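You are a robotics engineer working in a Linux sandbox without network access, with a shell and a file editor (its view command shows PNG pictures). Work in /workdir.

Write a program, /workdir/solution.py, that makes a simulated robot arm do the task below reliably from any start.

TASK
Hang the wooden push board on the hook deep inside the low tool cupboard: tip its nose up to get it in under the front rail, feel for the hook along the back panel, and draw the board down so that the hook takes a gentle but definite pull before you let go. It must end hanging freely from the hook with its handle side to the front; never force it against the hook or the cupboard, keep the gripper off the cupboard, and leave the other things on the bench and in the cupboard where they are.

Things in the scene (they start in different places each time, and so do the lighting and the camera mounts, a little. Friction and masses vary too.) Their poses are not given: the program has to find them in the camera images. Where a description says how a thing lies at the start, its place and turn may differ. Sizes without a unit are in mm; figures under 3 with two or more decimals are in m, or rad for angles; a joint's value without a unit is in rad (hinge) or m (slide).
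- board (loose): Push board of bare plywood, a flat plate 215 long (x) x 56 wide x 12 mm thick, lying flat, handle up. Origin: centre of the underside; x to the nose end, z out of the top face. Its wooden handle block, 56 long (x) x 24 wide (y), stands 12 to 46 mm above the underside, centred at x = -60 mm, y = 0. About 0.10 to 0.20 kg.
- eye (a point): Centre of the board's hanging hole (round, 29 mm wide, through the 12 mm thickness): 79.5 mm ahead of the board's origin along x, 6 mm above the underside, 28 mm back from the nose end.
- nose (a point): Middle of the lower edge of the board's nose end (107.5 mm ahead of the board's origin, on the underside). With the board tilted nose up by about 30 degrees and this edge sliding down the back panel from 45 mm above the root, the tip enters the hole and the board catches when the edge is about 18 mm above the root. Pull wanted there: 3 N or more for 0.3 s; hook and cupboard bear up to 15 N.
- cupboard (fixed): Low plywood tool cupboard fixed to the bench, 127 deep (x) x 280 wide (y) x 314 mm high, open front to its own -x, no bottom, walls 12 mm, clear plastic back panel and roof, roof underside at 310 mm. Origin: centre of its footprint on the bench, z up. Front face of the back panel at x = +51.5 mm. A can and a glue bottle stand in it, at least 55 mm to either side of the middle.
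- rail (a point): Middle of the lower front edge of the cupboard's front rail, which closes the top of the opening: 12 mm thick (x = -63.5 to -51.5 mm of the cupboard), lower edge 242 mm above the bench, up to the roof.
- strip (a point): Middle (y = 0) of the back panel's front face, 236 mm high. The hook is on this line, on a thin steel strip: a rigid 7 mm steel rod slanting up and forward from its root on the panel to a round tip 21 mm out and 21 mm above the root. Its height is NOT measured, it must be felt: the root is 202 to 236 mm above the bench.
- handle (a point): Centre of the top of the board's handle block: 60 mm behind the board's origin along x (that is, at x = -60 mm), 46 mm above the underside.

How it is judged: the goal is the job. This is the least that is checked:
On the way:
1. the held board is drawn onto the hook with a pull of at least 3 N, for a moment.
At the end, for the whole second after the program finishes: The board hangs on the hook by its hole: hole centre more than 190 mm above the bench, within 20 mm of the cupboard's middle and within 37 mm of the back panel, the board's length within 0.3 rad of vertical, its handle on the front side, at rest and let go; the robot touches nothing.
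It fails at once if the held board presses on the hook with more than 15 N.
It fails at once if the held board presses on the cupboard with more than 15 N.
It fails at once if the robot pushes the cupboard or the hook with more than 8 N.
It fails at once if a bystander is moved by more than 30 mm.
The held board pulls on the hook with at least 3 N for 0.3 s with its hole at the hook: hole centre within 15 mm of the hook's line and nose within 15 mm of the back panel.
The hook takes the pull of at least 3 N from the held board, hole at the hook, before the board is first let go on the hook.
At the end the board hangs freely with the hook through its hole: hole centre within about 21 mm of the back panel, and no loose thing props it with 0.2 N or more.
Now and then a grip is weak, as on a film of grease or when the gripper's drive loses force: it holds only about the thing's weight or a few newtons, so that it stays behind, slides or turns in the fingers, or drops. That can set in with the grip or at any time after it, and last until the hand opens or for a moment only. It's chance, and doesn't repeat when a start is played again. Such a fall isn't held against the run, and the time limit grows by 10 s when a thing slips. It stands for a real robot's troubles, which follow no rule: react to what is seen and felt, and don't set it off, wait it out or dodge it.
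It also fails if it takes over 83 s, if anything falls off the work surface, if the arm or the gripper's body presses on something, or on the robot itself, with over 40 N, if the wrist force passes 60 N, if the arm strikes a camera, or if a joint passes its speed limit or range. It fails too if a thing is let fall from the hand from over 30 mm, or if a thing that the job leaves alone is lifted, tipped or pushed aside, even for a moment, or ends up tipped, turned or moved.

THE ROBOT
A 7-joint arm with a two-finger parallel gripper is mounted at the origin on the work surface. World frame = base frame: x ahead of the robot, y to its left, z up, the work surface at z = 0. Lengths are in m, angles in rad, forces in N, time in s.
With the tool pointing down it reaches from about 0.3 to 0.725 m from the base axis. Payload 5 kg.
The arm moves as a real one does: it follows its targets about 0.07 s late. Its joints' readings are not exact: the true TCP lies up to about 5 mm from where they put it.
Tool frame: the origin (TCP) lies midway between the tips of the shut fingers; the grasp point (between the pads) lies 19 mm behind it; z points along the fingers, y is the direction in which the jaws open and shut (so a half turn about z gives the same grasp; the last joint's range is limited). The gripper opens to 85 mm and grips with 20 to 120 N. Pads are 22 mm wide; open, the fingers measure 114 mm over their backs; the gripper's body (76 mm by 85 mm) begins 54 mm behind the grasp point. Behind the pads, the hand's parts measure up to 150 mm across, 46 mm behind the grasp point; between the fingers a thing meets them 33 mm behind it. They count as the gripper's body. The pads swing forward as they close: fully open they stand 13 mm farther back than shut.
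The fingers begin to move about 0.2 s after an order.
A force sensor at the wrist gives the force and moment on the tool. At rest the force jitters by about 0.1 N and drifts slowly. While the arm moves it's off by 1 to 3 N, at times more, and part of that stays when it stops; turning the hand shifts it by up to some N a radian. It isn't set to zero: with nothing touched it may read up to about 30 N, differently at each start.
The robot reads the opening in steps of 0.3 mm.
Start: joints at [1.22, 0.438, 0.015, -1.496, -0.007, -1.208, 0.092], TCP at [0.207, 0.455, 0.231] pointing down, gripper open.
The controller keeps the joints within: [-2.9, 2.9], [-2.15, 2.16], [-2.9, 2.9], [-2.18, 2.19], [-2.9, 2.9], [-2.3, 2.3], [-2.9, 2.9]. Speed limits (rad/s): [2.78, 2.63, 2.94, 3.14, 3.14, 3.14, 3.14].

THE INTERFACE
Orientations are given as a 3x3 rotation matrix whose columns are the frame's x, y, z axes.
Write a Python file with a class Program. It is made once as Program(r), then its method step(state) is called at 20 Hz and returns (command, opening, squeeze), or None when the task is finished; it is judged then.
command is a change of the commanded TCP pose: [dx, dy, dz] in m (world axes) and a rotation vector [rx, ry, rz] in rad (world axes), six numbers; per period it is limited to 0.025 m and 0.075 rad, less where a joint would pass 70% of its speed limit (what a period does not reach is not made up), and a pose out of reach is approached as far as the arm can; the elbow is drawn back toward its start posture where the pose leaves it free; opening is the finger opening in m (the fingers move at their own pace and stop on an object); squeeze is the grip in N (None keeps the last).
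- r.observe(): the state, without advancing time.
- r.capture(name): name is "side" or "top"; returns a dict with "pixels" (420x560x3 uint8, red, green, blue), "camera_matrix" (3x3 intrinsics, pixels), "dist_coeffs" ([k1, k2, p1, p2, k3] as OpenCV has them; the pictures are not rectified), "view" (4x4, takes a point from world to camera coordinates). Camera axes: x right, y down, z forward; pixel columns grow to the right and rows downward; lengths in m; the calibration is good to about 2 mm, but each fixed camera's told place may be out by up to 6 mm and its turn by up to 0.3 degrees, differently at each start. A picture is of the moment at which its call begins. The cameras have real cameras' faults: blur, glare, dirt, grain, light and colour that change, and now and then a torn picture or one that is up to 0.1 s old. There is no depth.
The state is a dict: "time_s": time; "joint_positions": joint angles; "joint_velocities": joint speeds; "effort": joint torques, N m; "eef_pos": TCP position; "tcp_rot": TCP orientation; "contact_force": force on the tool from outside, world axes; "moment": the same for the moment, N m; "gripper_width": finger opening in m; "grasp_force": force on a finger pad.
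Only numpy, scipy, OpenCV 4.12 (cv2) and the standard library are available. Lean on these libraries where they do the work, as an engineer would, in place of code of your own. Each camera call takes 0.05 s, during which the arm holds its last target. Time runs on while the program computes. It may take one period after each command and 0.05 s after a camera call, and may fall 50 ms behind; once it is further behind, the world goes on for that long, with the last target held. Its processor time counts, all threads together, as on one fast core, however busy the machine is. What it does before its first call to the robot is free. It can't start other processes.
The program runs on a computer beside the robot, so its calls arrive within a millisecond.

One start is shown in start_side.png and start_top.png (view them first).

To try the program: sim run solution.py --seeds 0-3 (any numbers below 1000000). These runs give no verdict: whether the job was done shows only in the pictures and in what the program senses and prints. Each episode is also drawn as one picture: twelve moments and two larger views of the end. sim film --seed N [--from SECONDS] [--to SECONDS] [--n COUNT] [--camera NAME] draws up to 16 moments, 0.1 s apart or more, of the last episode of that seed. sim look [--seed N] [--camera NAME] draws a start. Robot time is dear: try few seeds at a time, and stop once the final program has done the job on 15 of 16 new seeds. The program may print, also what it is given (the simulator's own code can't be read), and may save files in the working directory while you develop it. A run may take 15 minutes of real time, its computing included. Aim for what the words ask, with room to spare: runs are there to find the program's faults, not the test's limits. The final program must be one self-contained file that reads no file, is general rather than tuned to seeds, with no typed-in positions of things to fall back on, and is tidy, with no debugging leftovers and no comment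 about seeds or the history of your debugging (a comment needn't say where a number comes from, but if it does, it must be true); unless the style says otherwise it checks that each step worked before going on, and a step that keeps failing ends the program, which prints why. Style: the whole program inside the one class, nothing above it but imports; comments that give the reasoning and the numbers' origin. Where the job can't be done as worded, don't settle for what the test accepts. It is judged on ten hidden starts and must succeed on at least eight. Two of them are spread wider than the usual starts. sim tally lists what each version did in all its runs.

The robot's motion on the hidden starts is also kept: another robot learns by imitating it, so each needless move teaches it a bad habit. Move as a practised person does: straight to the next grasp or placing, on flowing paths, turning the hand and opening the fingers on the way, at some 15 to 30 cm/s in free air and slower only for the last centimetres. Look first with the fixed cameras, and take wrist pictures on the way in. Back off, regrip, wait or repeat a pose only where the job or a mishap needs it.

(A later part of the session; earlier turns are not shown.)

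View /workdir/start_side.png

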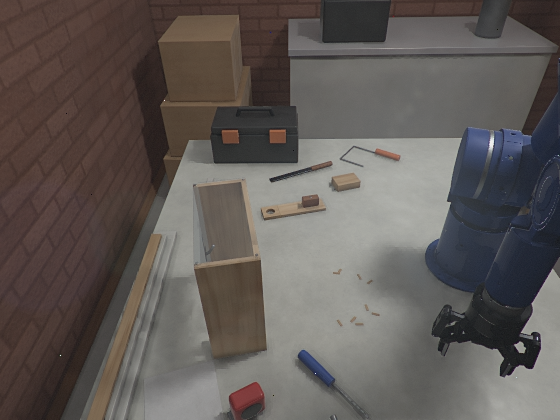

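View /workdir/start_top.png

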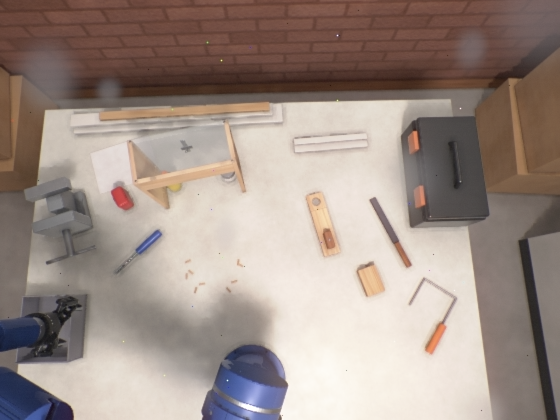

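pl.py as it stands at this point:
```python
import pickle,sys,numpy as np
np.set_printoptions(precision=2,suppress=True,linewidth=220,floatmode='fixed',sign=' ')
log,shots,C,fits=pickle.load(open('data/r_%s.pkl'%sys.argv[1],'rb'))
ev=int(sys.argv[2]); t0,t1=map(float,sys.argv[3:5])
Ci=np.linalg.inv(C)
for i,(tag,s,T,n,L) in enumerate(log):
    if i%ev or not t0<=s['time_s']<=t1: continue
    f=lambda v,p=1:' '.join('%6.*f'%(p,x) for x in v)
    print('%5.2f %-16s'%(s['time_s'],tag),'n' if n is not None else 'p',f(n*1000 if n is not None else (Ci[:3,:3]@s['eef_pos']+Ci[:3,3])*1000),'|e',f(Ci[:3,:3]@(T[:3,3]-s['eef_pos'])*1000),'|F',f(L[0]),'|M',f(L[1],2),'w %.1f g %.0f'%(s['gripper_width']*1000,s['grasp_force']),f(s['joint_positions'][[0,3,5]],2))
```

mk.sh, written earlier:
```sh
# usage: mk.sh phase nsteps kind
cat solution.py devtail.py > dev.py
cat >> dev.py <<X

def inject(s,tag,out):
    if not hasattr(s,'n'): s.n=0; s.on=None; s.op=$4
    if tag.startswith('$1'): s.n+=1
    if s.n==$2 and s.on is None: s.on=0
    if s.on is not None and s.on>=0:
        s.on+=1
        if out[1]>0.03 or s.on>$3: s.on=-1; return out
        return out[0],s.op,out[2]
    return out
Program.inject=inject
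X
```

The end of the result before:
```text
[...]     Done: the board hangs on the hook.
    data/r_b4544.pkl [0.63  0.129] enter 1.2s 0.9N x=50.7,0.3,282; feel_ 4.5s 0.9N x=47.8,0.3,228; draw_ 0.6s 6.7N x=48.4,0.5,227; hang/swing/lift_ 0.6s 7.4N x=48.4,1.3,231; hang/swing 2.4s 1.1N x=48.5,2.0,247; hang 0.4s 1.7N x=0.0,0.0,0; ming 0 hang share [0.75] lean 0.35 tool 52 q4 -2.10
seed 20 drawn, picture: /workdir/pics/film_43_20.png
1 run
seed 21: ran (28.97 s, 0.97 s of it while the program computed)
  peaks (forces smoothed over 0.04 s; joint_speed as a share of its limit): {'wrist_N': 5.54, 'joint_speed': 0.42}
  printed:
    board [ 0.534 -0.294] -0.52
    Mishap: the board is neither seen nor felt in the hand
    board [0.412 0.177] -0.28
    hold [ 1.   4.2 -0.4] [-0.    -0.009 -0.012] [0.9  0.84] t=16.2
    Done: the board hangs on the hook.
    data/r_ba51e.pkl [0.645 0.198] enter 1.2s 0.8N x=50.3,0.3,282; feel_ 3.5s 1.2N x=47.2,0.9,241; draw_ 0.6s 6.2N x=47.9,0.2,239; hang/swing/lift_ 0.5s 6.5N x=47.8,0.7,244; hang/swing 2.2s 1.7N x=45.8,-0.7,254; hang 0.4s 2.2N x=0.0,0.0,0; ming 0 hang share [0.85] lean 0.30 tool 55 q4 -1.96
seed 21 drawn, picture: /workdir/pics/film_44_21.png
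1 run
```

```bash
cd /workdir; sh mk.sh carry 12 999 0.023965; sim run dev.py --seeds 21; sh mk.sh enter 14 999 0.023965; sim run dev.py --seeds 22;  sh mk.sh feel 15 999 0.023965; sim run dev.py --seeds 25
```

```text
seed 21: ran (32.19 s, 1.14 s of it while the program computed)
  peaks (forces smoothed over 0.04 s; joint_speed as a share of its limit): {'wrist_N': 9.08, 'joint_speed': 0.42}
  printed:
    board [ 0.534 -0.294] -0.52
    hold [-7.7  5.7 -3.5] [-0.     0.958 -0.001] [0.8  0.95] t=8.3
    Mishap: the board has moved in the fingers
    hold [ -3.1   4.  -28.8] [0.002 0.847 0.003] [0.64 0.39] t=8.9
    board [0.429 0.239] -0.15
    hold [ 0.4  4.9 -0.6] [-0.    -0.009 -0.015] [0.91 0.86] t=18.2
    Done: the board hangs on the hook.
    data/r_ba51e.pkl [0.645 0.198] enter 1.2s 1.9N x=50.6,0.3,282; feel_ 3.5s 2.3N x=47.6,0.2,241; draw_ 1.8s 8.3N x=48.1,1.0,240; hang/swing/lift_ 0.5s 5.9N x=48.0,1.7,245; hang/swing 2.2s 1.2N x=46.0,0.1,255; hang 0.4s 2.3N x=0.0,0.0,0; ming 0 hang share [0.85] lean 0.30 tool 55 q4 -1.97
seed 21 drawn, picture: /workdir/pics/film_45_21.png
1 run
seed 22: ran (35.13 s, 1.23 s of it while the program computed)
  peaks (forces smoothed over 0.04 s; joint_speed as a share of its limit): {'wrist_N': 15.08, 'joint_speed': 0.43}
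  printed:
    board [ 0.477 -0.303] -0.62
    hold [-2.7  2.7 -1.3] [-0.     0.008  0.002] [0.86 0.96] t=7.9
    Mishap: the back panel was not felt
    hold [-13.6  -1.5   3.1] [-2.00e-03  1.96e+00  1.00e-03] [0.65 0.12] t=12.5
    hold [-31.5  -5.6  -2.5] [1.000e-03 1.941e+00 3.000e-03] [0.53 0.08] t=14.0
    board [0.486 0.094] 0.12
    hold [-0.7  2.2 -1.3] [-0.    -0.003 -0.006] [0.84 0.92] t=24.6
    Done: the board hangs on the hook.
    data/r_46306.pkl [0.627 0.109] enter 2.5s 0.8N x=59.2,2.4,282; enter 1.2s 1.0N x=50.6,0.2,281; feel_ 2.5s 1.8N x=47.7,0.3,254; draw_ 0.6s 6.1N x=48.3,0.4,252; hang/swing/lift_ 0.4s 5.8N x=48.7,0.6,256; hang/swing 0.9s 1.1N x=46.1,-0.8,264; hang 0.4s 2.0N x=0.0,0.0,0; ming 0 hang share [0.8] lean 0.10 tool 39 q4 -2.17
seed 22 drawn, picture: /workdir/pics/film_46_22.png
1 run
seed 25: ran (20.76 s, 0.56 s of it while the program computed)
  peaks (forces smoothed over 0.04 s; joint_speed as a share of its limit): {'wrist_N': 6.64, 'joint_speed': 0.41}
  printed:
    board [ 0.449 -0.269] 0.1
    hold [-3.2  2.7 -1.9] [-0.    -0.006 -0.006] [0.81 0.99] t=7.3
    Done: the board hangs on the hook.
    data/r_98f1a.pkl [0.655 0.017] enter 1.4s 1.5N x=52.0,0.3,282; feel_ 2.2s 1.5N x=49.1,0.4,257; draw_ 2.3s 7.4N x=50.0,-1.2,254; hang/swing/lift_ 0.5s 5.8N x=50.1,-1.3,258; hang/swing 2.2s 3.2N x=49.6,1.5,273; hang 0.3s 1.4N x=0.0,0.0,0; ming 1 hang share [0.82] lean 0.45 tool 46 q4 -2.07
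seed 25 drawn, picture: /workdir/pics/film_47_25.png
1 run
```

```bash
cd /workdir; sim film --seed 22 --from 8.5 --to 18 --n 16 --camera side; sim film --seed 21 --from 6 --to 12 --n 12 --camera side; python3 pl.py 98f1a 2 11.5 16.5 | cut -c1-140; python3 pl.py ba51e 2 24.5 27 | cut -c1-140; sim tally | tail -7
```

```text
picture: /workdir/pics/part_3_22.png
picture: /workdir/pics/part_4_21.png
11.56 feel_            n   49.1   -0.9  275.3 |e   -0.2    0.7   -2.4 |F    0.2   -0.1    0.5 |M  -0.00   0.01   0.00 w 21.9 g 118   0.18  -
11.66 feel_            n   49.2   -0.9  274.9 |e   -0.3    0.7   -3.1 |F    0.3    0.0    0.1 |M   0.00   0.01   0.00 w 21.9 g 118   0.18  -
11.76 feel_            n   49.2   -0.9  274.6 |e   -0.5    0.5   -3.7 |F    0.5   -0.1    0.4 |M  -0.03   0.01   0.00 w 21.9 g 118   0.18  -
11.86 feel_            n   49.3    0.2  274.1 |e   -0.7   -0.4   -4.3 |F   -0.1    0.2   -0.1 |M  -0.00   0.01  -0.01 w 23.8 g 17   0.18  -1
11.96 feel_            n   49.4    0.8  272.9 |e   -0.8   -0.8   -4.3 |F    0.1    0.4    0.0 |M   0.01  -0.00   0.00 w 24.1 g 15   0.18  -1
12.06 feel_            n   49.3    0.8  270.4 |e   -0.5   -0.7   -3.2 |F    0.0   -0.2   -0.2 |M   0.01   0.01   0.00 w 24.1 g 15   0.18  -1
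12.16 feel_            n   49.1    0.7  268.0 |e   -0.2   -0.6   -2.3 |F    0.3    0.3   -0.1 |M  -0.00   0.00   0.00 w 24.1 g 15   0.18  -1
12.26 feel_            n   49.0    0.7  266.3 |e   -0.1   -0.6   -1.9 |F   -0.2    0.1   -0.2 |M  -0.00   0.00  -0.01 w 24.1 g 15   0.18  -1
12.36 feel_            n   49.0    0.7  265.2 |e   -0.1   -0.6   -2.0 |F    0.2   -0.1    0.1 |M   0.00  -0.00  -0.00 w 24.1 g 15   0.18  -1
12.46 feel_            n   49.0    1.0  264.0 |e   -0.1   -0.9   -2.0 |F    0.0   -0.3   -0.1 |M   0.01  -0.00  -0.00 w 24.1 g 15   0.18  -1
12.56 feel_            n   49.1    1.9  262.7 |e   -0.1   -1.6   -1.9 |F    0.2    0.1    0.3 |M   0.00   0.01   0.00 w 24.1 g 15   0.18  -1
12.66 feel_            n   49.0    2.0  261.4 |e   -0.1   -1.8   -1.8 |F   -0.0   -0.1   -0.2 |M  -0.00  -0.00  -0.00 w 24.1 g 15   0.18  -1
12.76 feel_            n   49.1    1.8  260.3 |e   -0.1   -1.4   -1.9 |F    0.1   -0.2   -0.0 |M  -0.01   0.00  -0.01 w 24.1 g 15   0.18  -1
12.86 feel_            n   49.1    1.6  259.1 |e   -0.1   -1.3   -1.9 |F    0.1    0.0    0.3 |M   0.00   0.00   0.01 w 24.1 g 15   0.18  -1
12.96 feel_            n   49.1    0.9  257.9 |e   -0.2   -0.7   -1.9 |F   -0.2   -0.1   -0.2 |M   0.00   0.00   0.00 w 24.1 g 15   0.17  -1
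13.06 feel_            n   49.1    0.4  256.7 |e   -0.2   -0.3   -1.9 |F   -0.1    0.1   -0.1 |M   0.01  -0.00  -0.00 w 24.1 g 15   0.17  -1
13.16 draw_            n   49.3    0.2  255.7 |e   -0.4   -0.2   -1.6 |F    1.3   -0.0    0.7 |M  -0.00  -0.34   0.00 w 24.1 g 15   0.17  -1
13.26 draw_            n   49.6    0.2  255.1 |e   -0.7   -0.2   -1.6 |F    2.6   -0.1    1.7 |M  -0.02  -0.58  -0.02 w 24.1 g 15   0.17  -1
13.36 draw_            n   49.7    0.2  254.6 |e   -0.9   -0.2   -0.9 |F    4.1   -0.2    2.7 |M  -0.04  -0.96  -0.04 w 24.1 g 15   0.17  -1
13.46 draw_            n   49.8    0.1  254.4 |e   -0.5   -0.1   -0.2 |F    5.0   -0.1    3.3 |M  -0.03  -1.15  -0.02 w 24.1 g 15   0.17  -1
13.56 draw_            n   49.7   -0.0  254.4 |e   -0.4   -0.0   -0.9 |F    4.5   -0.2    3.0 |M  -0.07  -1.03  -0.08 w 24.1 g 14   0.17  -1
13.66 draw_            n   49.7   -0.0  254.4 |e   -0.4   -0.0   -0.9 |F    4.6   -0.3    2.9 |M  -0.06  -1.03  -0.08 w 24.1 g 14   0.17  -1
13.76 draw_            n   49.8   -0.2  254.2 |e   -0.2   -0.0    0.2 |F    5.9   -0.2    3.7 |M  -0.06  -1.34  -0.06 w 24.1 g 14   0.17  -1
13.86 draw_            n   49.8   -0.2  254.2 |e   -0.1   -0.0    0.2 |F    5.9    0.1    3.6 |M  -0.04  -1.35  -0.06 w 24.1 g 14   0.17  -1
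13.96 draw_            n   49.8   -0.5  254.2 |e   -0.1    0.2   -0.8 |F    3.5   -0.2    2.6 |M  -0.07  -0.93  -0.08 w 24.1 g 13   0.17  -1
14.06 draw_            n   49.8   -0.5  254.2 |e   -0.2    0.2   -1.2 |F    3.4   -0.2    2.5 |M  -0.07  -0.89  -0.08 w 24.1 g 13   0.17  -1
14.16 draw_            n   49.9   -0.4  254.0 |e   -0.2    0.1   -0.0 |F    5.4   -0.3    3.4 |M  -0.09  -1.27  -0.10 w 24.1 g 13   0.17  -1
14.26 draw_            n   49.9   -0.6  254.0 |e   -0.1    0.0    0.1 |F    5.7    0.0    3.5 |M  -0.07  -1.27  -0.07 w 24.1 g 13   0.17  -1
14.36 draw_            n   49.9   -0.6  254.0 |e   -0.0    0.0   -0.0 |F    5.5   -0.1    3.3 |M  -0.06  -1.28  -0.07 w 24.1 g 12   0.17  -1
14.46 draw_            n   49.9   -0.8  254.0 |e   -0.0    0.0   -0.6 |F    4.7   -0.3    3.1 |M  -0.09  -1.14  -0.09 w 24.1 g 12   0.17  -1
14.56 draw_            n   49.9   -0.7  254.0 |e   -0.1   -0.0   -1.3 |F    2.8   -0.3    2.4 |M  -0.08  -0.78  -0.11 w 24.1 g 12   0.17  -1
14.66 draw_            n   50.0   -0.9  253.7 |e   -0.2   -0.0    0.0 |F    5.4   -0.5    3.6 |M  -0.09  -1.30  -0.10 w 24.1 g 12   0.17  -1
14.76 draw_            n   50.0   -1.0  253.8 |e   -0.2    0.2   -0.9 |F    4.1   -0.1    2.9 |M  -0.06  -1.03  -0.07 w 24.1 g 11   0.17  -1
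14.86 draw_            n   50.0   -1.0  253.8 |e   -0.2    0.2   -0.9 |F    4.1   -0.2    3.0 |M  -0.06  -1.03  -0.07 w 24.1 g 11   0.17  -1
14.96 draw_            n   50.0   -1.0  253.8 |e   -0.2    0.2   -1.4 |F    2.6   -0.1    2.7 |M  -0.06  -0.73  -0.06 w 24.1 g 11   0.17  -1
15.06 draw_            n   50.1   -1.1  253.6 |e   -0.3    0.1   -0.3 |F    4.8   -0.2    3.2 |M  -0.06  -1.12  -0.05 w 24.1 g 11   0.17  -1
15.16 draw_            n   50.1   -1.1  253.6 |e   -0.1    0.1   -0.1 |F    5.2    0.0    3.4 |M  -0.06  -1.19  -0.06 w 24.1 g 11   0.17  -1
15.26 draw_            n   50.1   -1.1  253.6 |e   -0.1    0.0   -0.1 |F    5.1   -0.2    3.5 |M  -0.07  -1.19  -0.06 w 24.1 g 11   0.17  -1
15.36 draw_            n   50.0   -1.2  253.6 |e   -0.0    0.0   -0.4 |F    4.4   -0.3    3.1 |M  -0.07  -1.06  -0.09 w 24.1 g 11   0.17  -1
15.46 hang/swing/lift_ n   50.0   -1.2  253.6 |e    0.9    0.2    3.1 |F    4.5   -0.3    3.2 |M  -0.07  -1.10  -0.08 w 24.1 g 11   0.17  -1
15.56 hang/swing/lift_ n   50.1   -1.3  253.6 |e    1.5    0.3    5.5 |F    4.8   -0.3    3.0 |M  -0.06  -1.09  -0.07 w 24.1 g 10   0.17  -1
15.66 hang/swing/lift_ n   50.1   -1.3  255.1 |e    1.3    0.3    4.3 |F    0.5    0.1   -0.3 |M  -0.02  -0.03  -0.01 w 24.1 g 6   0.17  -1.
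15.76 hang/swing/lift_ n   50.0   -1.3  257.4 |e    1.2    0.2    2.4 |F   -1.3   -0.1   -0.5 |M  -0.01   0.22  -0.02 w 24.1 g 2   0.17  -1.
15.86 hang/swing       n   50.1   -1.3  258.9 |e    0.9    0.2    1.1 |F   -1.7   -0.0   -0.4 |M   0.01   0.27  -0.02 w 24.1 g 2   0.17  -1.
15.96 hang/swing       n   50.2   -1.2  259.7 |e    0.6    0.0   -0.1 |F   -2.3   -0.2   -1.0 |M  -0.03   0.38  -0.04 w 24.1 g 2   0.17  -1.
16.06 hang/swing       n   50.7    0.4  260.3 |e   -0.5   -1.3   -1.2 |F   -2.0   -0.6    0.3 |M  -0.08   0.23  -0.15 w 24.1 g 4   0.18  -1.
16.16 hang/swing       n   50.2    3.0  260.4 |e   -0.2   -3.6   -2.0 |F    1.0   -0.3    0.3 |M  -0.06  -0.21  -0.09 w 24.1 g 4   0.18  -1.
16.26 hang/swing       n   49.6    2.9  261.4 |e    0.9   -3.6   -3.6 |F    2.2   -0.5    1.1 |M  -0.08  -0.37  -0.09 w 24.1 g 4   0.19  -1.
16.36 hang/swing       n   49.2    1.4  261.8 |e    2.1   -2.5   -5.2 |F   -0.0    0.1    0.3 |M  -0.05  -0.02  -0.02 w 24.1 g 2   0.20  -1.
16.46 hang/swing       n   49.3    1.4  261.9 |e    3.0   -2.4   -6.3 |F    0.1    0.3    0.0 |M  -0.03   0.08  -0.01 w 24.1 g 2   0.21  -1.
24.59 feel_            n   47.2    1.2  245.0 |e    0.3   -1.1   -1.7 |F   -0.1   -0.1    0.2 |M   0.01   0.01   0.01 w 21.6 g 119   0.71  -
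24.69 feel_            n   47.5    0.5  244.0 |e    0.0   -0.5   -1.8 |F   -0.1   -0.2    0.3 |M   0.00   0.00  -0.00 w 21.6 g 119   0.71  -
24.79 feel_            n   47.7   -0.1  243.0 |e   -0.3    0.0   -2.0 |F    0.1   -0.3   -0.4 |M  -0.01  -0.01   0.00 w 21.6 g 119   0.71  -
24.89 feel_            n   47.7    0.0  241.7 |e   -0.2   -0.1   -1.9 |F    0.0    0.1    0.1 |M   0.00   0.01  -0.01 w 21.6 g 119   0.71  -
24.99 draw_            n   47.7    0.4  240.6 |e   -0.3   -0.3   -1.6 |F    1.0   -0.5    1.2 |M  -0.03  -0.29  -0.04 w 21.6 g 119   0.71  -
25.09 draw_            n   48.0    0.8  239.9 |e   -0.6   -0.7   -0.9 |F    3.5   -1.1    3.0 |M  -0.10  -0.99  -0.20 w 21.6 g 120   0.71  -
25.19 draw_            n   48.2    0.4  239.7 |e   -0.8   -0.3   -1.6 |F    2.6    0.4    2.5 |M   0.06  -0.74   0.13 w 21.6 g 119   0.71  -
25.29 draw_            n   48.2    0.3  239.6 |e   -0.9   -0.2   -1.2 |F    3.3   -0.0    2.9 |M   0.01  -0.94   0.01 w 21.6 g 119   0.71  -
25.39 draw_            n   48.2    0.3  239.5 |e   -0.8   -0.1   -0.4 |F    4.2   -0.2    3.5 |M   0.01  -1.16   0.03 w 21.6 g 119   0.71  -
25.49 draw_            n   48.2    0.4  239.5 |e   -0.4   -0.1   -0.0 |F    5.2   -0.5    3.9 |M  -0.03  -1.34  -0.03 w 21.6 g 119   0.71  -
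25.59 draw_            n   48.1    0.5  239.6 |e   -0.0   -0.0    0.6 |F    6.5   -0.4    4.1 |M  -0.05  -1.51  -0.08 w 21.6 g 119   0.71  -
25.69 draw_            n   48.0    0.4  239.9 |e   -0.0    0.1   -0.6 |F    4.5   -0.0    2.7 |M   0.01  -1.07   0.03 w 21.6 g 119   0.71  -
25.79 draw_            n   48.0    0.4  240.0 |e    0.0    0.0   -0.9 |F    5.1    0.0    2.5 |M   0.01  -1.09   0.05 w 21.6 g 119   0.71  -
25.89 draw_            n   47.9    0.4  240.1 |e    0.0    0.0   -0.9 |F    5.5   -0.4    2.7 |M  -0.03  -1.17  -0.04 w 21.6 g 119   0.71  -
25.99 draw_            n   47.9    0.4  240.2 |e    0.0   -0.0   -0.9 |F    5.3    0.2    2.5 |M   0.03  -1.11   0.08 w 21.6 g 119   0.71  -
26.09 draw_            n   47.8    0.4  240.3 |e    0.1   -0.0   -0.9 |F    5.6   -0.2    2.4 |M  -0.02  -1.10  -0.01 w 21.6 g 119   0.71  -
26.19 draw_            n   47.8    0.5  240.5 |e    0.0   -0.2   -1.4 |F    1.8   -0.3    0.9 |M  -0.02  -0.45  -0.05 w 21.6 g 119   0.72  -
26.29 draw_            n   47.8    0.9  240.5 |e   -0.0   -0.6   -1.6 |F    1.2   -0.6    1.4 |M  -0.05  -0.46  -0.09 w 21.6 g 119   0.72  -
26.39 draw_            n   48.0    1.2  239.8 |e   -0.3   -0.8   -0.9 |F    3.4   -0.7    3.2 |M  -0.05  -1.02  -0.11 w 21.6 g 119   0.72  -
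26.49 draw_            n   48.2    0.9  239.3 |e   -0.1   -0.1    0.2 |F    5.1    0.1    4.7 |M   0.04  -1.51   0.12 w 21.6 g 119   0.72  -
26.59 draw_            n   48.1    0.9  239.4 |e   -0.0   -0.0    0.5 |F    5.5    0.0    5.1 |M  -0.01  -1.59   0.02 w 21.6 g 119   0.72  -
26.69 draw_            n   48.1    1.0  239.7 |e   -0.0   -0.1   -0.4 |F    4.2   -0.5    3.6 |M  -0.04  -1.24  -0.05 w 21.6 g 119   0.72  -
26.79 hang/swing/lift_ n   48.0    1.0  239.8 |e    0.7    0.8    3.3 |F    4.5   -0.5    3.8 |M  -0.04  -1.24  -0.06 w 21.6 g 119   0.72  -
26.89 hang/swing/lift_ n   47.9    1.0  240.1 |e    1.3    1.4    5.6 |F    4.4   -0.1    3.1 |M  -0.03  -1.14  -0.04 w 21.6 g 119   0.72  -
26.99 hang/swing/lift_ n   47.8    1.2  241.3 |e    1.3    1.1    4.7 |F   -0.1   -0.0   -0.1 |M   0.00   0.00   0.00 w 21.6 g 119   0.72  -
version 13, dev.py: 1 runs, on seeds 21; peak wrist force 3 N, highest fall 19 mm, largest shift of a thing to be left alone 0 mm
version 14, dev.py: 1 runs, on seeds 20; peak wrist force 20 N, highest fall 69 mm, largest shift of a thing to be left alone 0 mm
version 15, dev.py: 1 runs, on seeds 21; peak wrist force 6 N, highest fall 28 mm, largest shift of a thing to be left alone 0 mm
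version 16, dev.py: 1 runs, on seeds 21; peak wrist force 9 N, highest fall 26 mm, largest shift of a thing to be left alone 0 mm
version 17, dev.py: 1 runs, on seeds 22; peak wrist force 15 N, highest fall 46 mm, largest shift of a thing to be left alone 0 mm
version 18, dev.py: 1 runs, on seeds 25; peak wrist force 7 N, highest fall 2 mm, largest shift of a thing to be left alone 0 mm
The program as it stands hasn't run.
```

View /workdir/pics/part_3_22.png

View /workdir/pics/part_4_21.png

```bash
cd /workdir; python3 pl.py 46306 2 8.3 17.5 | cut -c1-150;python3 pl.py ba51e 2 8 11.5 | cut -c1-150
```

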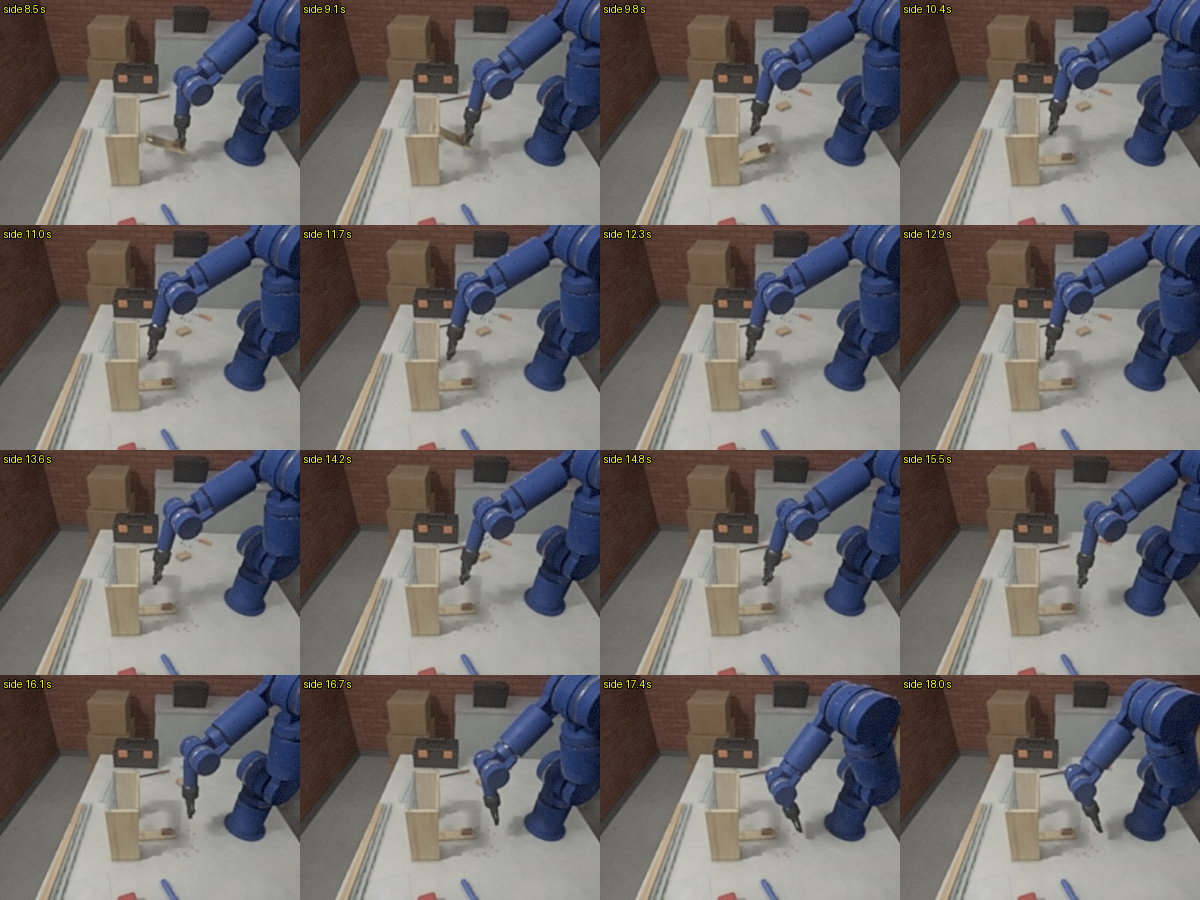

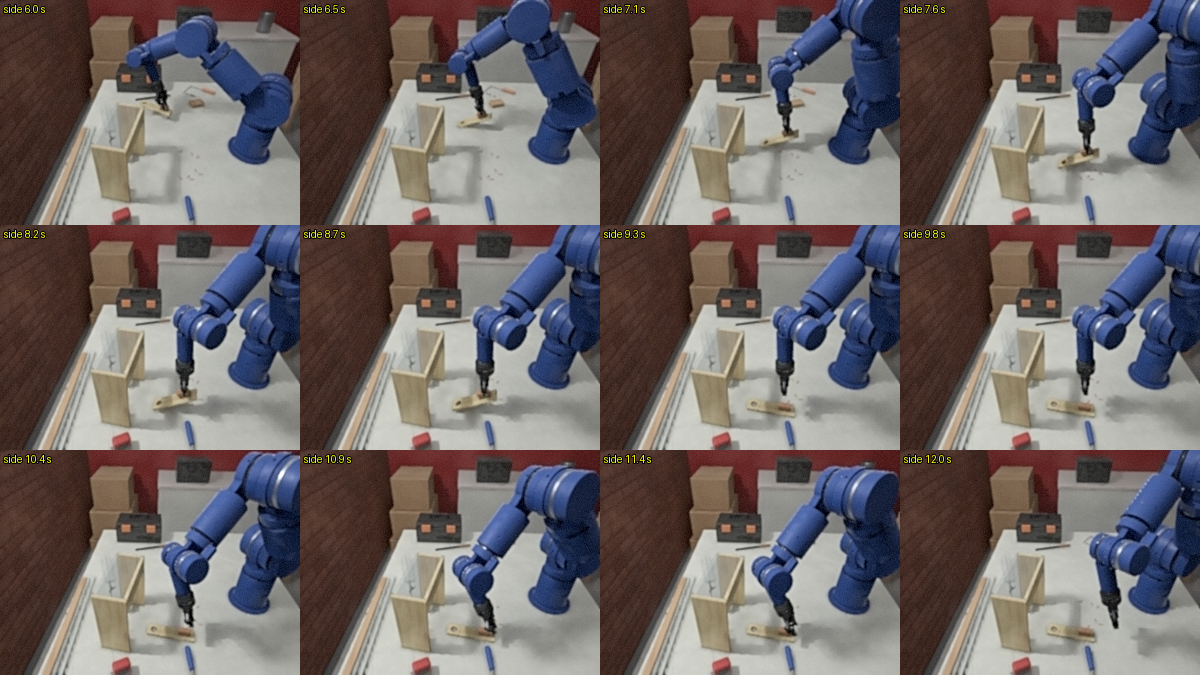

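```text
 8.34 enter/glide      n  -96.0    3.1  158.0 |e    6.7   -0.6    1.1 |F   -0.3    0.1   -1.9 |M   0.10   1.01  -0.56 w 21.6 g 119   0.32  -1.96  -0.8
 8.44 enter/glide      n  -91.2    3.0  160.9 |e   12.2   -1.2    4.2 |F   -0.7    0.3   -2.2 |M   0.09   1.04  -0.57 w 21.6 g 119   0.33  -1.96  -0.8
 8.54 enter/glide      n  -82.9    2.6  167.0 |e   14.2   -1.2    6.9 |F   -0.9   -0.8   -1.7 |M   0.13   1.05  -0.59 w 21.6 g 119   0.34  -1.96  -0.8
 8.64 enter/glide      n  -73.3    1.9  177.4 |e   14.7   -0.5    6.9 |F    0.4    1.3   -1.4 |M   0.12   1.08  -0.61 w 21.6 g 119   0.35  -1.96  -0.8
 8.74 enter/glide      n  -63.7    2.0  188.8 |e   15.2   -0.7    6.2 |F   -1.3    0.2   -1.5 |M   0.13   1.17  -0.60 w 21.6 g 119   0.36  -1.96  -0.8
 8.84 enter/glide      n  -52.5    2.1  200.5 |e   14.3   -1.0    5.6 |F   -0.1   -0.7   -0.5 |M   0.15   1.19  -0.63 w 21.6 g 119   0.36  -1.95  -0.7
 8.94 enter/glide      n  -41.6    1.7  210.8 |e   13.9   -0.9    5.9 |F    1.1    0.1   -1.9 |M   0.15   1.23  -0.64 w 21.6 g 119   0.37  -1.93  -0.7
 9.04 enter/glide      n  -30.9    1.1  220.7 |e   14.0   -0.6    6.5 |F   -0.6    0.2   -2.5 |M   0.15   1.27  -0.65 w 21.6 g 119   0.37  -1.92  -0.7
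 9.14 enter/glide      n  -19.7    1.4  231.6 |e   13.6   -1.0    6.2 |F   -0.4    0.7   -1.3 |M   0.13   1.31  -0.67 w 23.8 g 6   0.37  -1.90  -0.76
 9.24 enter/glide      n   -7.0    3.6  244.6 |e   10.1   -3.3    4.2 |F    0.6    1.6   -0.9 |M   0.19   1.23  -0.64 w 24.1 g 1   0.37  -1.87  -0.76
 9.34 enter/glide      n    4.4    4.5  255.8 |e    7.3   -4.2    2.2 |F    0.7    0.3   -1.2 |M   0.25   1.12  -0.63 w 24.1 g 1   0.37  -1.84  -0.77
 9.44 enter/glide      n   12.7    1.9  261.4 |e    7.4   -1.9    2.8 |F    0.2    0.4   -1.2 |M   0.19   1.28  -0.66 w 24.1 g 1   0.36  -1.81  -0.79
 9.54 enter/glide      n   20.5   -1.3  265.7 |e    6.8    0.8    3.7 |F   -0.2    0.6   -1.7 |M   0.20   1.27  -0.65 w 24.1 g 1   0.35  -1.78  -0.80
 9.64 enter/glide      n   27.3   -4.0  270.3 |e    5.8    3.0    3.6 |F    0.2   -0.3   -0.6 |M   0.19   1.26  -0.66 w 24.1 g 0   0.34  -1.76  -0.82
 9.74 enter/glide      n   33.2   -3.6  274.7 |e    4.3    2.8    2.7 |F   -0.4   -0.3    0.1 |M   0.19   1.21  -0.66 w 24.1 g 0   0.34  -1.74  -0.84
 9.84 enter/glide      n   37.9   -1.3  278.1 |e    2.9    0.9    1.8 |F    0.2   -0.1    0.6 |M   0.20   1.21  -0.67 w 24.1 g 0   0.33  -1.72  -0.85
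 9.94 enter/glide      n   41.2   -0.1  280.4 |e    1.5   -0.0    0.9 |F    0.2    0.1    0.1 |M   0.20   1.21  -0.67 w 24.1 g 0   0.33  -1.70  -0.86
10.04 enter            n   43.2   -0.1  281.8 |e   -0.0    0.1   -0.5 |F    0.0    0.0    0.0 |M   0.00   0.00   0.00 w 24.1 g 0   0.33  -1.69  -0.87
10.14 enter            n   43.7    0.2  281.9 |e    0.2   -0.0   -0.6 |F   -0.1   -0.0   -0.4 |M  -0.00   0.02   0.01 w 24.1 g 0   0.33  -1.69  -0.87
10.24 enter            n   44.0    0.4  281.6 |e    0.7   -0.0   -0.5 |F   -0.2    0.3   -0.5 |M  -0.01   0.01   0.00 w 24.1 g 0   0.33  -1.69  -0.87
10.34 enter            n   45.0    0.8  281.8 |e    0.4   -0.3   -0.6 |F   -0.0   -0.6   -0.0 |M   0.00  -0.00  -0.01 w 24.1 g 0   0.33  -1.69  -0.87
10.44 enter            n   45.9    1.1  281.8 |e    0.1   -0.5   -0.5 |F   -0.0    0.0   -0.1 |M  -0.01   0.00  -0.00 w 24.1 g 0   0.33  -1.69  -0.87
10.54 enter            n   46.6    1.6  281.6 |e    0.2   -0.9   -0.4 |F   -0.0   -0.2   -0.0 |M  -0.01   0.01   0.00 w 24.1 g 0   0.33  -1.68  -0.87
10.64 enter            n   47.1    2.1  281.4 |e    0.3   -1.6   -0.3 |F   -0.1    0.0   -0.1 |M   0.01  -0.00   0.01 w 24.1 g 0   0.33  -1.68  -0.87
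10.74 enter            n   47.8    1.4  281.5 |e    0.3   -1.1   -0.3 |F    0.0    0.1    0.3 |M   0.00  -0.01  -0.00 w 24.1 g 0   0.33  -1.68  -0.87
10.84 enter            n   48.5   -0.1  281.7 |e    0.4    0.1   -0.5 |F   -0.4   -0.1    0.5 |M   0.00  -0.00   0.01 w 24.1 g 0   0.33  -1.68  -0.87
10.94 enter            n   49.1   -0.6  281.7 |e    0.4    0.5   -0.5 |F    0.1   -0.3   -0.1 |M  -0.00   0.00   0.00 w 24.1 g 0   0.33  -1.67  -0.88
11.04 enter            n   49.8   -0.5  281.7 |e    0.4    0.3   -0.5 |F    0.3    0.1   -0.2 |M   0.01   0.01   0.00 w 24.1 g 0   0.33  -1.67  -0.88
11.14 enter            n   50.5   -0.4  281.7 |e    0.5    0.2   -0.5 |F    0.3    0.3    0.0 |M   0.01   0.00   0.00 w 24.1 g 0   0.33  -1.67  -0.88
11.24 enter            n   51.2   -0.5  281.7 |e    0.5    0.3   -0.5 |F    0.0    0.1   -0.0 |M  -0.01   0.00   0.01 w 24.1 g 0   0.33  -1.67  -0.88
11.34 enter            n   51.9   -0.5  281.7 |e    0.5    0.3   -0.5 |F   -0.1   -0.1    0.1 |M  -0.01  -0.01   0.00 w 24.1 g 0   0.33  -1.66  -0.88
11.44 enter            n   52.5   -0.3  281.7 |e    0.5    0.2   -0.5 |F    0.1    0.1   -0.2 |M  -0.00   0.01   0.00 w 24.1 g 0   0.33  -1.66  -0.88
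11.54 enter            n   53.2    0.2  281.7 |e    0.6   -0.2   -0.5 |F    0.2   -0.3   -0.3 |M   0.00   0.00   0.00 w 24.1 g 0   0.33  -1.66  -0.88
11.64 enter            n   53.8    0.6  281.7 |e    0.6   -0.6   -0.5 |F    0.0   -0.3    0.3 |M   0.00  -0.01  -0.01 w 24.1 g 0   0.33  -1.66  -0.88
11.74 enter            n   54.5    0.8  281.7 |e    0.6   -0.7   -0.5 |F   -0.0   -0.1    0.0 |M  -0.02   0.01  -0.01 w 24.1 g 0   0.33  -1.65  -0.88
11.84 enter            n   55.2    1.0  281.7 |e    0.6   -0.8   -0.5 |F    0.0   -0.1    0.2 |M  -0.01   0.00  -0.01 w 24.1 g 0   0.33  -1.65  -0.88
11.94 enter            n   55.9    1.2  281.7 |e    0.7   -1.0   -0.5 |F   -0.6   -0.0    0.1 |M  -0.00   0.00   0.01 w 24.1 g 0   0.33  -1.65  -0.88
12.04 enter            n   56.5    1.5  281.7 |e    0.7   -1.2   -0.5 |F   -0.5    0.1   -0.0 |M   0.00  -0.00   0.00 w 24.1 g 0   0.33  -1.65  -0.88
12.14 enter            n   57.2    1.7  281.7 |e    0.7   -1.4   -0.5 |F    0.1    0.1    0.1 |M   0.00  -0.01   0.01 w 24.1 g 0   0.33  -1.64  -0.89
12.24 enter            n   57.9    2.0  281.7 |e    0.7   -1.6   -0.5 |F    0.1    0.1   -0.3 |M   0.01   0.00   0.01 w 24.1 g 0   0.33  -1.64  -0.89
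12.34 enter            n   58.6    2.3  281.7 |e    0.8   -1.8   -0.5 |F   -0.0    0.1   -0.2 |M   0.00   0.00   0.00 w 24.1 g 0   0.33  -1.64  -0.89
12.44 enter            n   59.2    2.4  281.7 |e    0.8   -2.0   -0.5 |F    0.0    0.1    0.1 |M   0.00  -0.01  -0.00 w 24.1 g 0   0.33  -1.64  -0.89
12.54 recov/settl      n   60.0    1.7  281.7 |e    0.0   -1.4   -0.5 |F   -0.2   -0.0    0.1 |M  -0.00  -0.01  -0.01 w 24.1 g 0   0.33  -1.63  -0.89
13.27 recov/back_/glide n  -89.3   -3.7   17.6 |e   -5.6   -0.5   -0.4 |F    0.2    0.2    0.0 |M   0.02  -0.00  -0.00 w 24.1 g 0   0.33  -1.63  -0.89
13.37 recov/back_/glide n  -92.1   -5.7   16.7 |e  -14.6    1.3    0.5 |F    1.3    0.6    0.6 |M   0.02  -0.12   0.00 w 24.1 g 0   0.33  -1.64  -0.89
13.47 recov/back_/glide n -106.6   -9.0   13.2 |e  -13.9    4.1    3.9 |F    0.5   -0.5   -1.0 |M  -0.02  -0.03  -0.02 w 24.1 g 0   0.33  -1.67  -0.88
13.57 recov/back_/glide n -121.1   -9.8   13.4 |e  -11.7    4.6    3.7 |F   -0.2    0.1   -0.3 |M  -0.00   0.01  -0.02 w 24.1 g 0   0.35  -1.71  -0.87
13.67 recov/back_/glide n -131.9   -8.9   15.2 |e  -11.9    3.9    1.9 |F    0.5   -0.0    0.4 |M   0.02  -0.02  -0.01 w 24.1 g 0   0.37  -1.75  -0.86
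13.77 recov/back_/glide n -143.2   -8.4   15.7 |e   -8.6    3.5    1.5 |F   -0.0    1.5   -0.3 |M   0.01   0.00  -0.00 w 24.1 g 0   0.38  -1.78  -0.84
13.87 recov/back_/glide n -151.8   -7.8   16.1 |e   -3.6    2.9    1.1 |F   -0.2    0.8   -0.1 |M  -0.00   0.02  -0.01 w 24.1 g 0   0.40  -1.81  -0.83
13.97 recov/back_/settl n -155.5   -6.1   17.2 |e    0.8    1.6   -0.0 |F   -0.3   -0.0    0.3 |M   0.01   0.03   0.00 w 24.1 g 0   0.41  -1.82  -0.83
14.60 recov/lay_d/glide p -160.2   -2.8  200.9 |e   -5.3    0.2   -1.4 |F    0.1   -0.2   -0.0 |M  -0.01   0.01  -0.01 w 24.1 g 0   0.41  -1.82  -0.82
14.70 recov/lay_d/glide p -161.6   -1.7  199.7 |e  -15.0   -0.8   -1.9 |F    1.3    0.1    0.1 |M   0.02  -0.08  -0.01 w 24.1 g 0   0.41  -1.83  -0.82
14.80 recov/lay_d/glide p -173.7   -2.2  196.0 |e  -14.6   -0.3   -0.4 |F    0.1    0.5    0.4 |M   0.01  -0.03  -0.01 w 24.1 g 0   0.43  -1.86  -0.81
14.90 recov/lay_d/glide p -188.2   -2.7  194.7 |e  -11.3    0.3   -1.5 |F   -0.7   -0.3   -0.5 |M  -0.01   0.02  -0.01 w 24.1 g 0   0.45  -1.89  -0.81
15.00 recov/lay_d/glide p -198.3   -1.9  194.8 |e  -12.2   -0.6   -4.5 |F    0.3    1.1    0.1 |M  -0.01  -0.02  -0.00 w 24.1 g 0   0.46  -1.91  -0.81
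15.10 recov/lay_d/glide p -206.3   -0.5  192.9 |e  -14.7   -1.9   -5.7 |F    0.2    0.4    0.1 |M   0.00  -0.03   0.00 w 24.1 g 0   0.46  -1.92  -0.81
15.20 recov/lay_d/glide p -217.3   -0.8  188.8 |e  -13.5   -1.6   -5.1 |F    0.6    0.2   -0.7 |M  -0.03  -0.03   0.01 w 24.1 g 0   0.47  -1.94  -0.82
15.30 recov/lay_d/glide p -228.2   -1.6  185.1 |e  -12.0   -0.8   -5.0 |F    0.3    0.7   -0.4 |M  -0.03  -0.07   0.02 w 24.1 g 0   0.47  -1.94  -0.84
15.40 recov/lay_d/glide p -237.8   -1.8  182.8 |e  -11.6   -0.5   -6.7 |F   -0.0   -0.5    0.5 |M  -0.04  -0.09   0.02 w 24.1 g 0   0.47  -1.95  -0.85
15.50 recov/lay_d/glide p -246.5   -1.7  180.6 |e  -11.7   -0.7   -8.8 |F    0.4    0.5    0.5 |M  -0.04  -0.13   0.03 w 24.1 g 0   0.47  -1.95  -0.87
15.60 recov/lay_d/glide p -255.8   -2.8  175.8 |e  -11.1    0.4   -8.8 |F   -0.2   -0.1    0.8 |M  -0.06  -0.16   0.04 w 24.1 g 0   0.46  -1.95  -0.89
15.70 recov/lay_d/glide p -265.2   -3.0  169.5 |e  -10.1    0.6   -7.6 |F    0.5   -0.2   -0.4 |M  -0.07  -0.19   0.05 w 24.1 g 0   0.46  -1.96  -0.91
15.80 recov/lay_d/glide p -274.0   -2.3  163.3 |e   -9.5   -0.0   -7.0 |F    0.5    0.2   -0.1 |M  -0.08  -0.23   0.06 w 24.1 g 0   0.45  -1.96  -0.92
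15.90 recov/lay_d/glide p -282.2   -2.2  157.6 |e   -9.2   -0.2   -7.1 |F    0.7    0.4    0.2 |M  -0.09  -0.26   0.07 w 24.1 g 0   0.45  -1.96  -0.93
16.00 recov/lay_d/glide p -290.2   -2.3  151.8 |e   -8.9   -0.1   -7.6 |F    0.3   -0.0   -0.1 |M  -0.10  -0.30   0.07 w 24.1 g 0   0.44  -1.97  -0.94
16.10 recov/lay_d/glide p -297.9   -2.3  145.7 |e   -8.6   -0.1   -8.0 |F   -0.2   -0.6    0.9 |M  -0.11  -0.32   0.09 w 24.1 g 0   0.44  -1.97  -0.95
16.20 recov/lay_d/glide p -305.3   -2.2  139.1 |e   -8.0   -0.2   -8.5 |F   -0.7   -0.6   -0.3 |M  -0.11  -0.36   0.10 w 24.1 g 0   0.43  -1.97  -0.95
16.30 recov/lay_d/glide p -312.3   -2.1  132.1 |e   -7.4   -0.3   -8.9 |F    0.2   -1.2    0.4 |M  -0.13  -0.39   0.11 w 24.1 g 0   0.42  -1.97  -0.96
16.40 recov/lay_d/glide p -318.8   -2.1  124.6 |e   -7.0   -0.3   -9.2 |F   -0.1    0.5   -0.2 |M  -0.12  -0.41   0.14 w 24.1 g 0   0.42  -1.97  -0.96
16.50 recov/lay_d/glide p -325.0   -2.1  116.9 |e   -6.7   -0.3   -9.3 |F   -0.1   -0.2    0.5 |M  -0.14  -0.45   0.14 w 24.1 g 0   0.41  -1.97  -0.97
16.60 recov/lay_d/glide p -331.2   -2.3  108.8 |e   -6.0   -0.1   -9.4 |F   -0.1    0.7    0.7 |M  -0.13  -0.51   0.15 w 24.1 g 0   0.40  -1.97  -0.97
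16.70 recov/lay_d/glide p -337.7   -2.5  100.5 |e   -4.8    0.1   -9.4 |F   -0.2    1.2    0.8 |M  -0.16  -0.54   0.15 w 24.1 g 0   0.39  -1.97  -0.97
16.80 recov/lay_d/glide p -344.5   -2.9   92.1 |e   -3.2    0.5   -9.3 |F    0.5    0.5    0.7 |M  -0.16  -0.58   0.17 w 24.1 g 0   0.38  -1.97  -0.98
16.90 recov/lay_d/glide p -350.4   -3.1   83.7 |e   -2.2    0.7   -9.4 |F    0.0    0.1   -0.7 |M  -0.17  -0.59   0.19 w 24.1 g 0   0.37  -1.97  -0.98
17.00 recov/lay_d/glide p -353.7   -2.6   75.5 |e   -3.8    0.2   -9.8 |F   -0.4   -0.8   -0.1 |M  -0.19  -0.64   0.19 w 24.1 g 0   0.36  -1.97  -0.98
17.10 recov/lay_d/glide p -357.6   -2.3   67.1 |e   -4.6   -0.1  -10.0 |F    0.5   -0.6    0.9 |M  -0.17  -0.68   0.21 w 24.1 g 0   0.35  -1.96  -0.98
17.20 recov/lay_d/glide p -362.3   -2.3   58.6 |e   -3.4   -0.1   -8.1 |F    0.3   -0.3    0.4 |M  -0.19  -0.71   0.21 w 24.1 g 0   0.34  -1.95  -0.98
17.30 recov/lay_d/glide p -366.4   -2.4   50.9 |e   -1.3   -0.0   -4.2 |F   -0.3   -0.1   -0.3 |M  -0.19  -0.76   0.23 w 24.1 g 0   0.34  -1.95  -0.99
17.40 recov            p -368.7   -2.4   46.2 |e    0.8    0.0    0.2 |F   -0.1    0.2   -1.1 |M  -0.19  -0.78   0.24 w 24.1 g 0   0.33  -1.94  -0.99
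17.50 recov            p -369.0   -2.4   45.4 |e    1.2    0.0    1.0 |F    0.3    0.3   -0.1 |M  -0.19  -0.78   0.23 w 24.1 g 0   0.33  -1.94  -0.99
 8.07 carry            n  -94.0  -12.1  164.0 |e   -1.2    9.2   -3.6 |F    0.1   -0.2   -2.1 |M  -0.09  -0.11   0.49 w 24.1 g 1   0.53  -1.76  -0.97
 8.18 carry            n  -93.9   -3.2  163.1 |e   -1.3    2.6   -2.3 |F    1.1    0.4   -0.7 |M  -0.10  -0.11   0.46 w 24.1 g 1   0.55  -1.74  -0.97
 8.28 carry/settl      n  -95.0    1.4  161.3 |e   -0.1   -1.2   -0.8 |F    0.8    0.2   -1.5 |M  -0.09  -0.12   0.46 w 24.1 g 1   0.56  -1.74  -0.97
 8.92 recov/settl      n -143.8    5.7   -2.9 |e   -0.7   -0.2   -0.9 |F    0.1   -0.4    0.2 |M  -0.10  -0.08   0.49 w 24.1 g 0   0.56  -1.73  -0.97
 9.63 recov/lay_d/glide p -269.3    0.3  123.6 |e   -0.7   -0.0    4.6 |F    0.7    0.1   -0.2 |M  -0.07  -0.10   0.48 w 24.1 g 0   0.56  -1.73  -0.97
 9.73 recov/lay_d/glide p -271.7   -0.8  125.1 |e   -2.1    1.2    4.0 |F   -0.0    0.1   -0.0 |M  -0.12  -0.09   0.48 w 24.1 g 0   0.56  -1.73  -0.99
 9.83 recov/lay_d/glide p -274.1    0.4  128.5 |e   -5.9    0.1   -4.8 |F    0.6    0.3   -0.2 |M  -0.06  -0.10   0.49 w 24.1 g 0   0.56  -1.71  -1.01
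 9.93 recov/lay_d/glide p -276.7    0.2  128.5 |e   -9.2    0.3  -11.9 |F    1.3   -0.9   -0.1 |M  -0.11  -0.13   0.50 w 24.1 g 0   0.55  -1.71  -1.03
10.03 recov/lay_d/glide p -283.2    0.2  121.0 |e   -8.4    0.3  -11.6 |F    0.4   -0.1   -0.3 |M  -0.12  -0.15   0.50 w 24.1 g 0   0.53  -1.70  -1.04
10.13 recov/lay_d/glide p -290.6    0.3  111.1 |e   -6.3    0.1   -9.3 |F   -0.2   -1.1    0.2 |M  -0.12  -0.17   0.51 w 24.1 g 0   0.51  -1.70  -1.05
10.23 recov/lay_d/glide p -296.3    0.2  102.5 |e   -5.5    0.3   -8.4 |F    0.3   -0.4    0.4 |M  -0.15  -0.21   0.51 w 24.1 g 0   0.50  -1.69  -1.06
10.33 recov/lay_d/glide p -301.1    0.1   95.0 |e   -5.3    0.3   -8.9 |F    0.1   -0.2    0.5 |M  -0.15  -0.24   0.52 w 24.1 g 0   0.48  -1.68  -1.07
10.43 recov/lay_d/glide p -305.6    0.4   87.6 |e   -5.0    0.0   -9.6 |F    0.3    0.2    0.2 |M  -0.15  -0.25   0.53 w 24.1 g 0   0.47  -1.68  -1.08
10.53 recov/lay_d/glide p -309.9    0.7   79.6 |e   -4.7   -0.3   -9.9 |F    0.4   -0.5    0.1 |M  -0.16  -0.28   0.53 w 24.1 g 0   0.46  -1.67  -1.09
10.63 recov/lay_d/glide p -313.9    0.7   71.2 |e   -4.4   -0.4   -9.9 |F    0.1    0.1    0.8 |M  -0.17  -0.31   0.54 w 24.1 g 0   0.44  -1.65  -1.10
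10.73 recov/lay_d/glide p -317.7    0.6   62.8 |e   -3.7   -0.3   -8.6 |F   -0.0   -0.1    0.5 |M  -0.18  -0.33   0.55 w 24.1 g 0   0.43  -1.64  -1.11
10.83 recov/lay_d/glide p -321.0    0.5   54.7 |e   -2.3   -0.2   -5.1 |F   -0.3   -0.4   -0.4 |M  -0.19  -0.37   0.56 w 24.1 g 0   0.41  -1.63  -1.12
10.93 recov            p -323.4    0.3   49.0 |e   -0.3    0.1   -0.3 |F   -0.4    0.4   -0.2 |M  -0.21  -0.39   0.56 w 24.1 g 0   0.40  -1.62  -1.13
11.03 recov            p -324.2    0.1   47.2 |e    0.5    0.2    1.4 |F   -0.4   -0.1   -0.0 |M  -0.19  -0.39   0.57 w 24.1 g 0   0.40  -1.62  -1.13
11.13 recov            p -324.4    0.2   47.3 |e    0.6    0.2    1.4 |F   -0.3   -0.2    0.2 |M  -0.20  -0.38   0.57 w 24.1 g 0   0.40  -1.62  -1.13
11.23 recov            p -324.5    0.3   47.3 |e    0.7    0.1    1.3 |F   -0.2   -0.0    0.1 |M  -0.20  -0.38   0.57 w 37.1 g 0   0.40  -1.62  -1.13
11.33 recov/glide      p -324.7    0.3   47.4 |e    2.9    0.1    6.1 |F    0.1    0.1   -0.3 |M  -0.19  -0.40   0.55 w 49.6 g 0   0.40  -1.62  -1.13
11.43 recov/glide      p -324.7    0.1   51.0 |e    4.9    1.0   14.5 |F   -0.7   -0.3   -1.0 |M  -0.21  -0.38   0.57 w 49.9 g 0   0.40  -1.62  -1.14
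```

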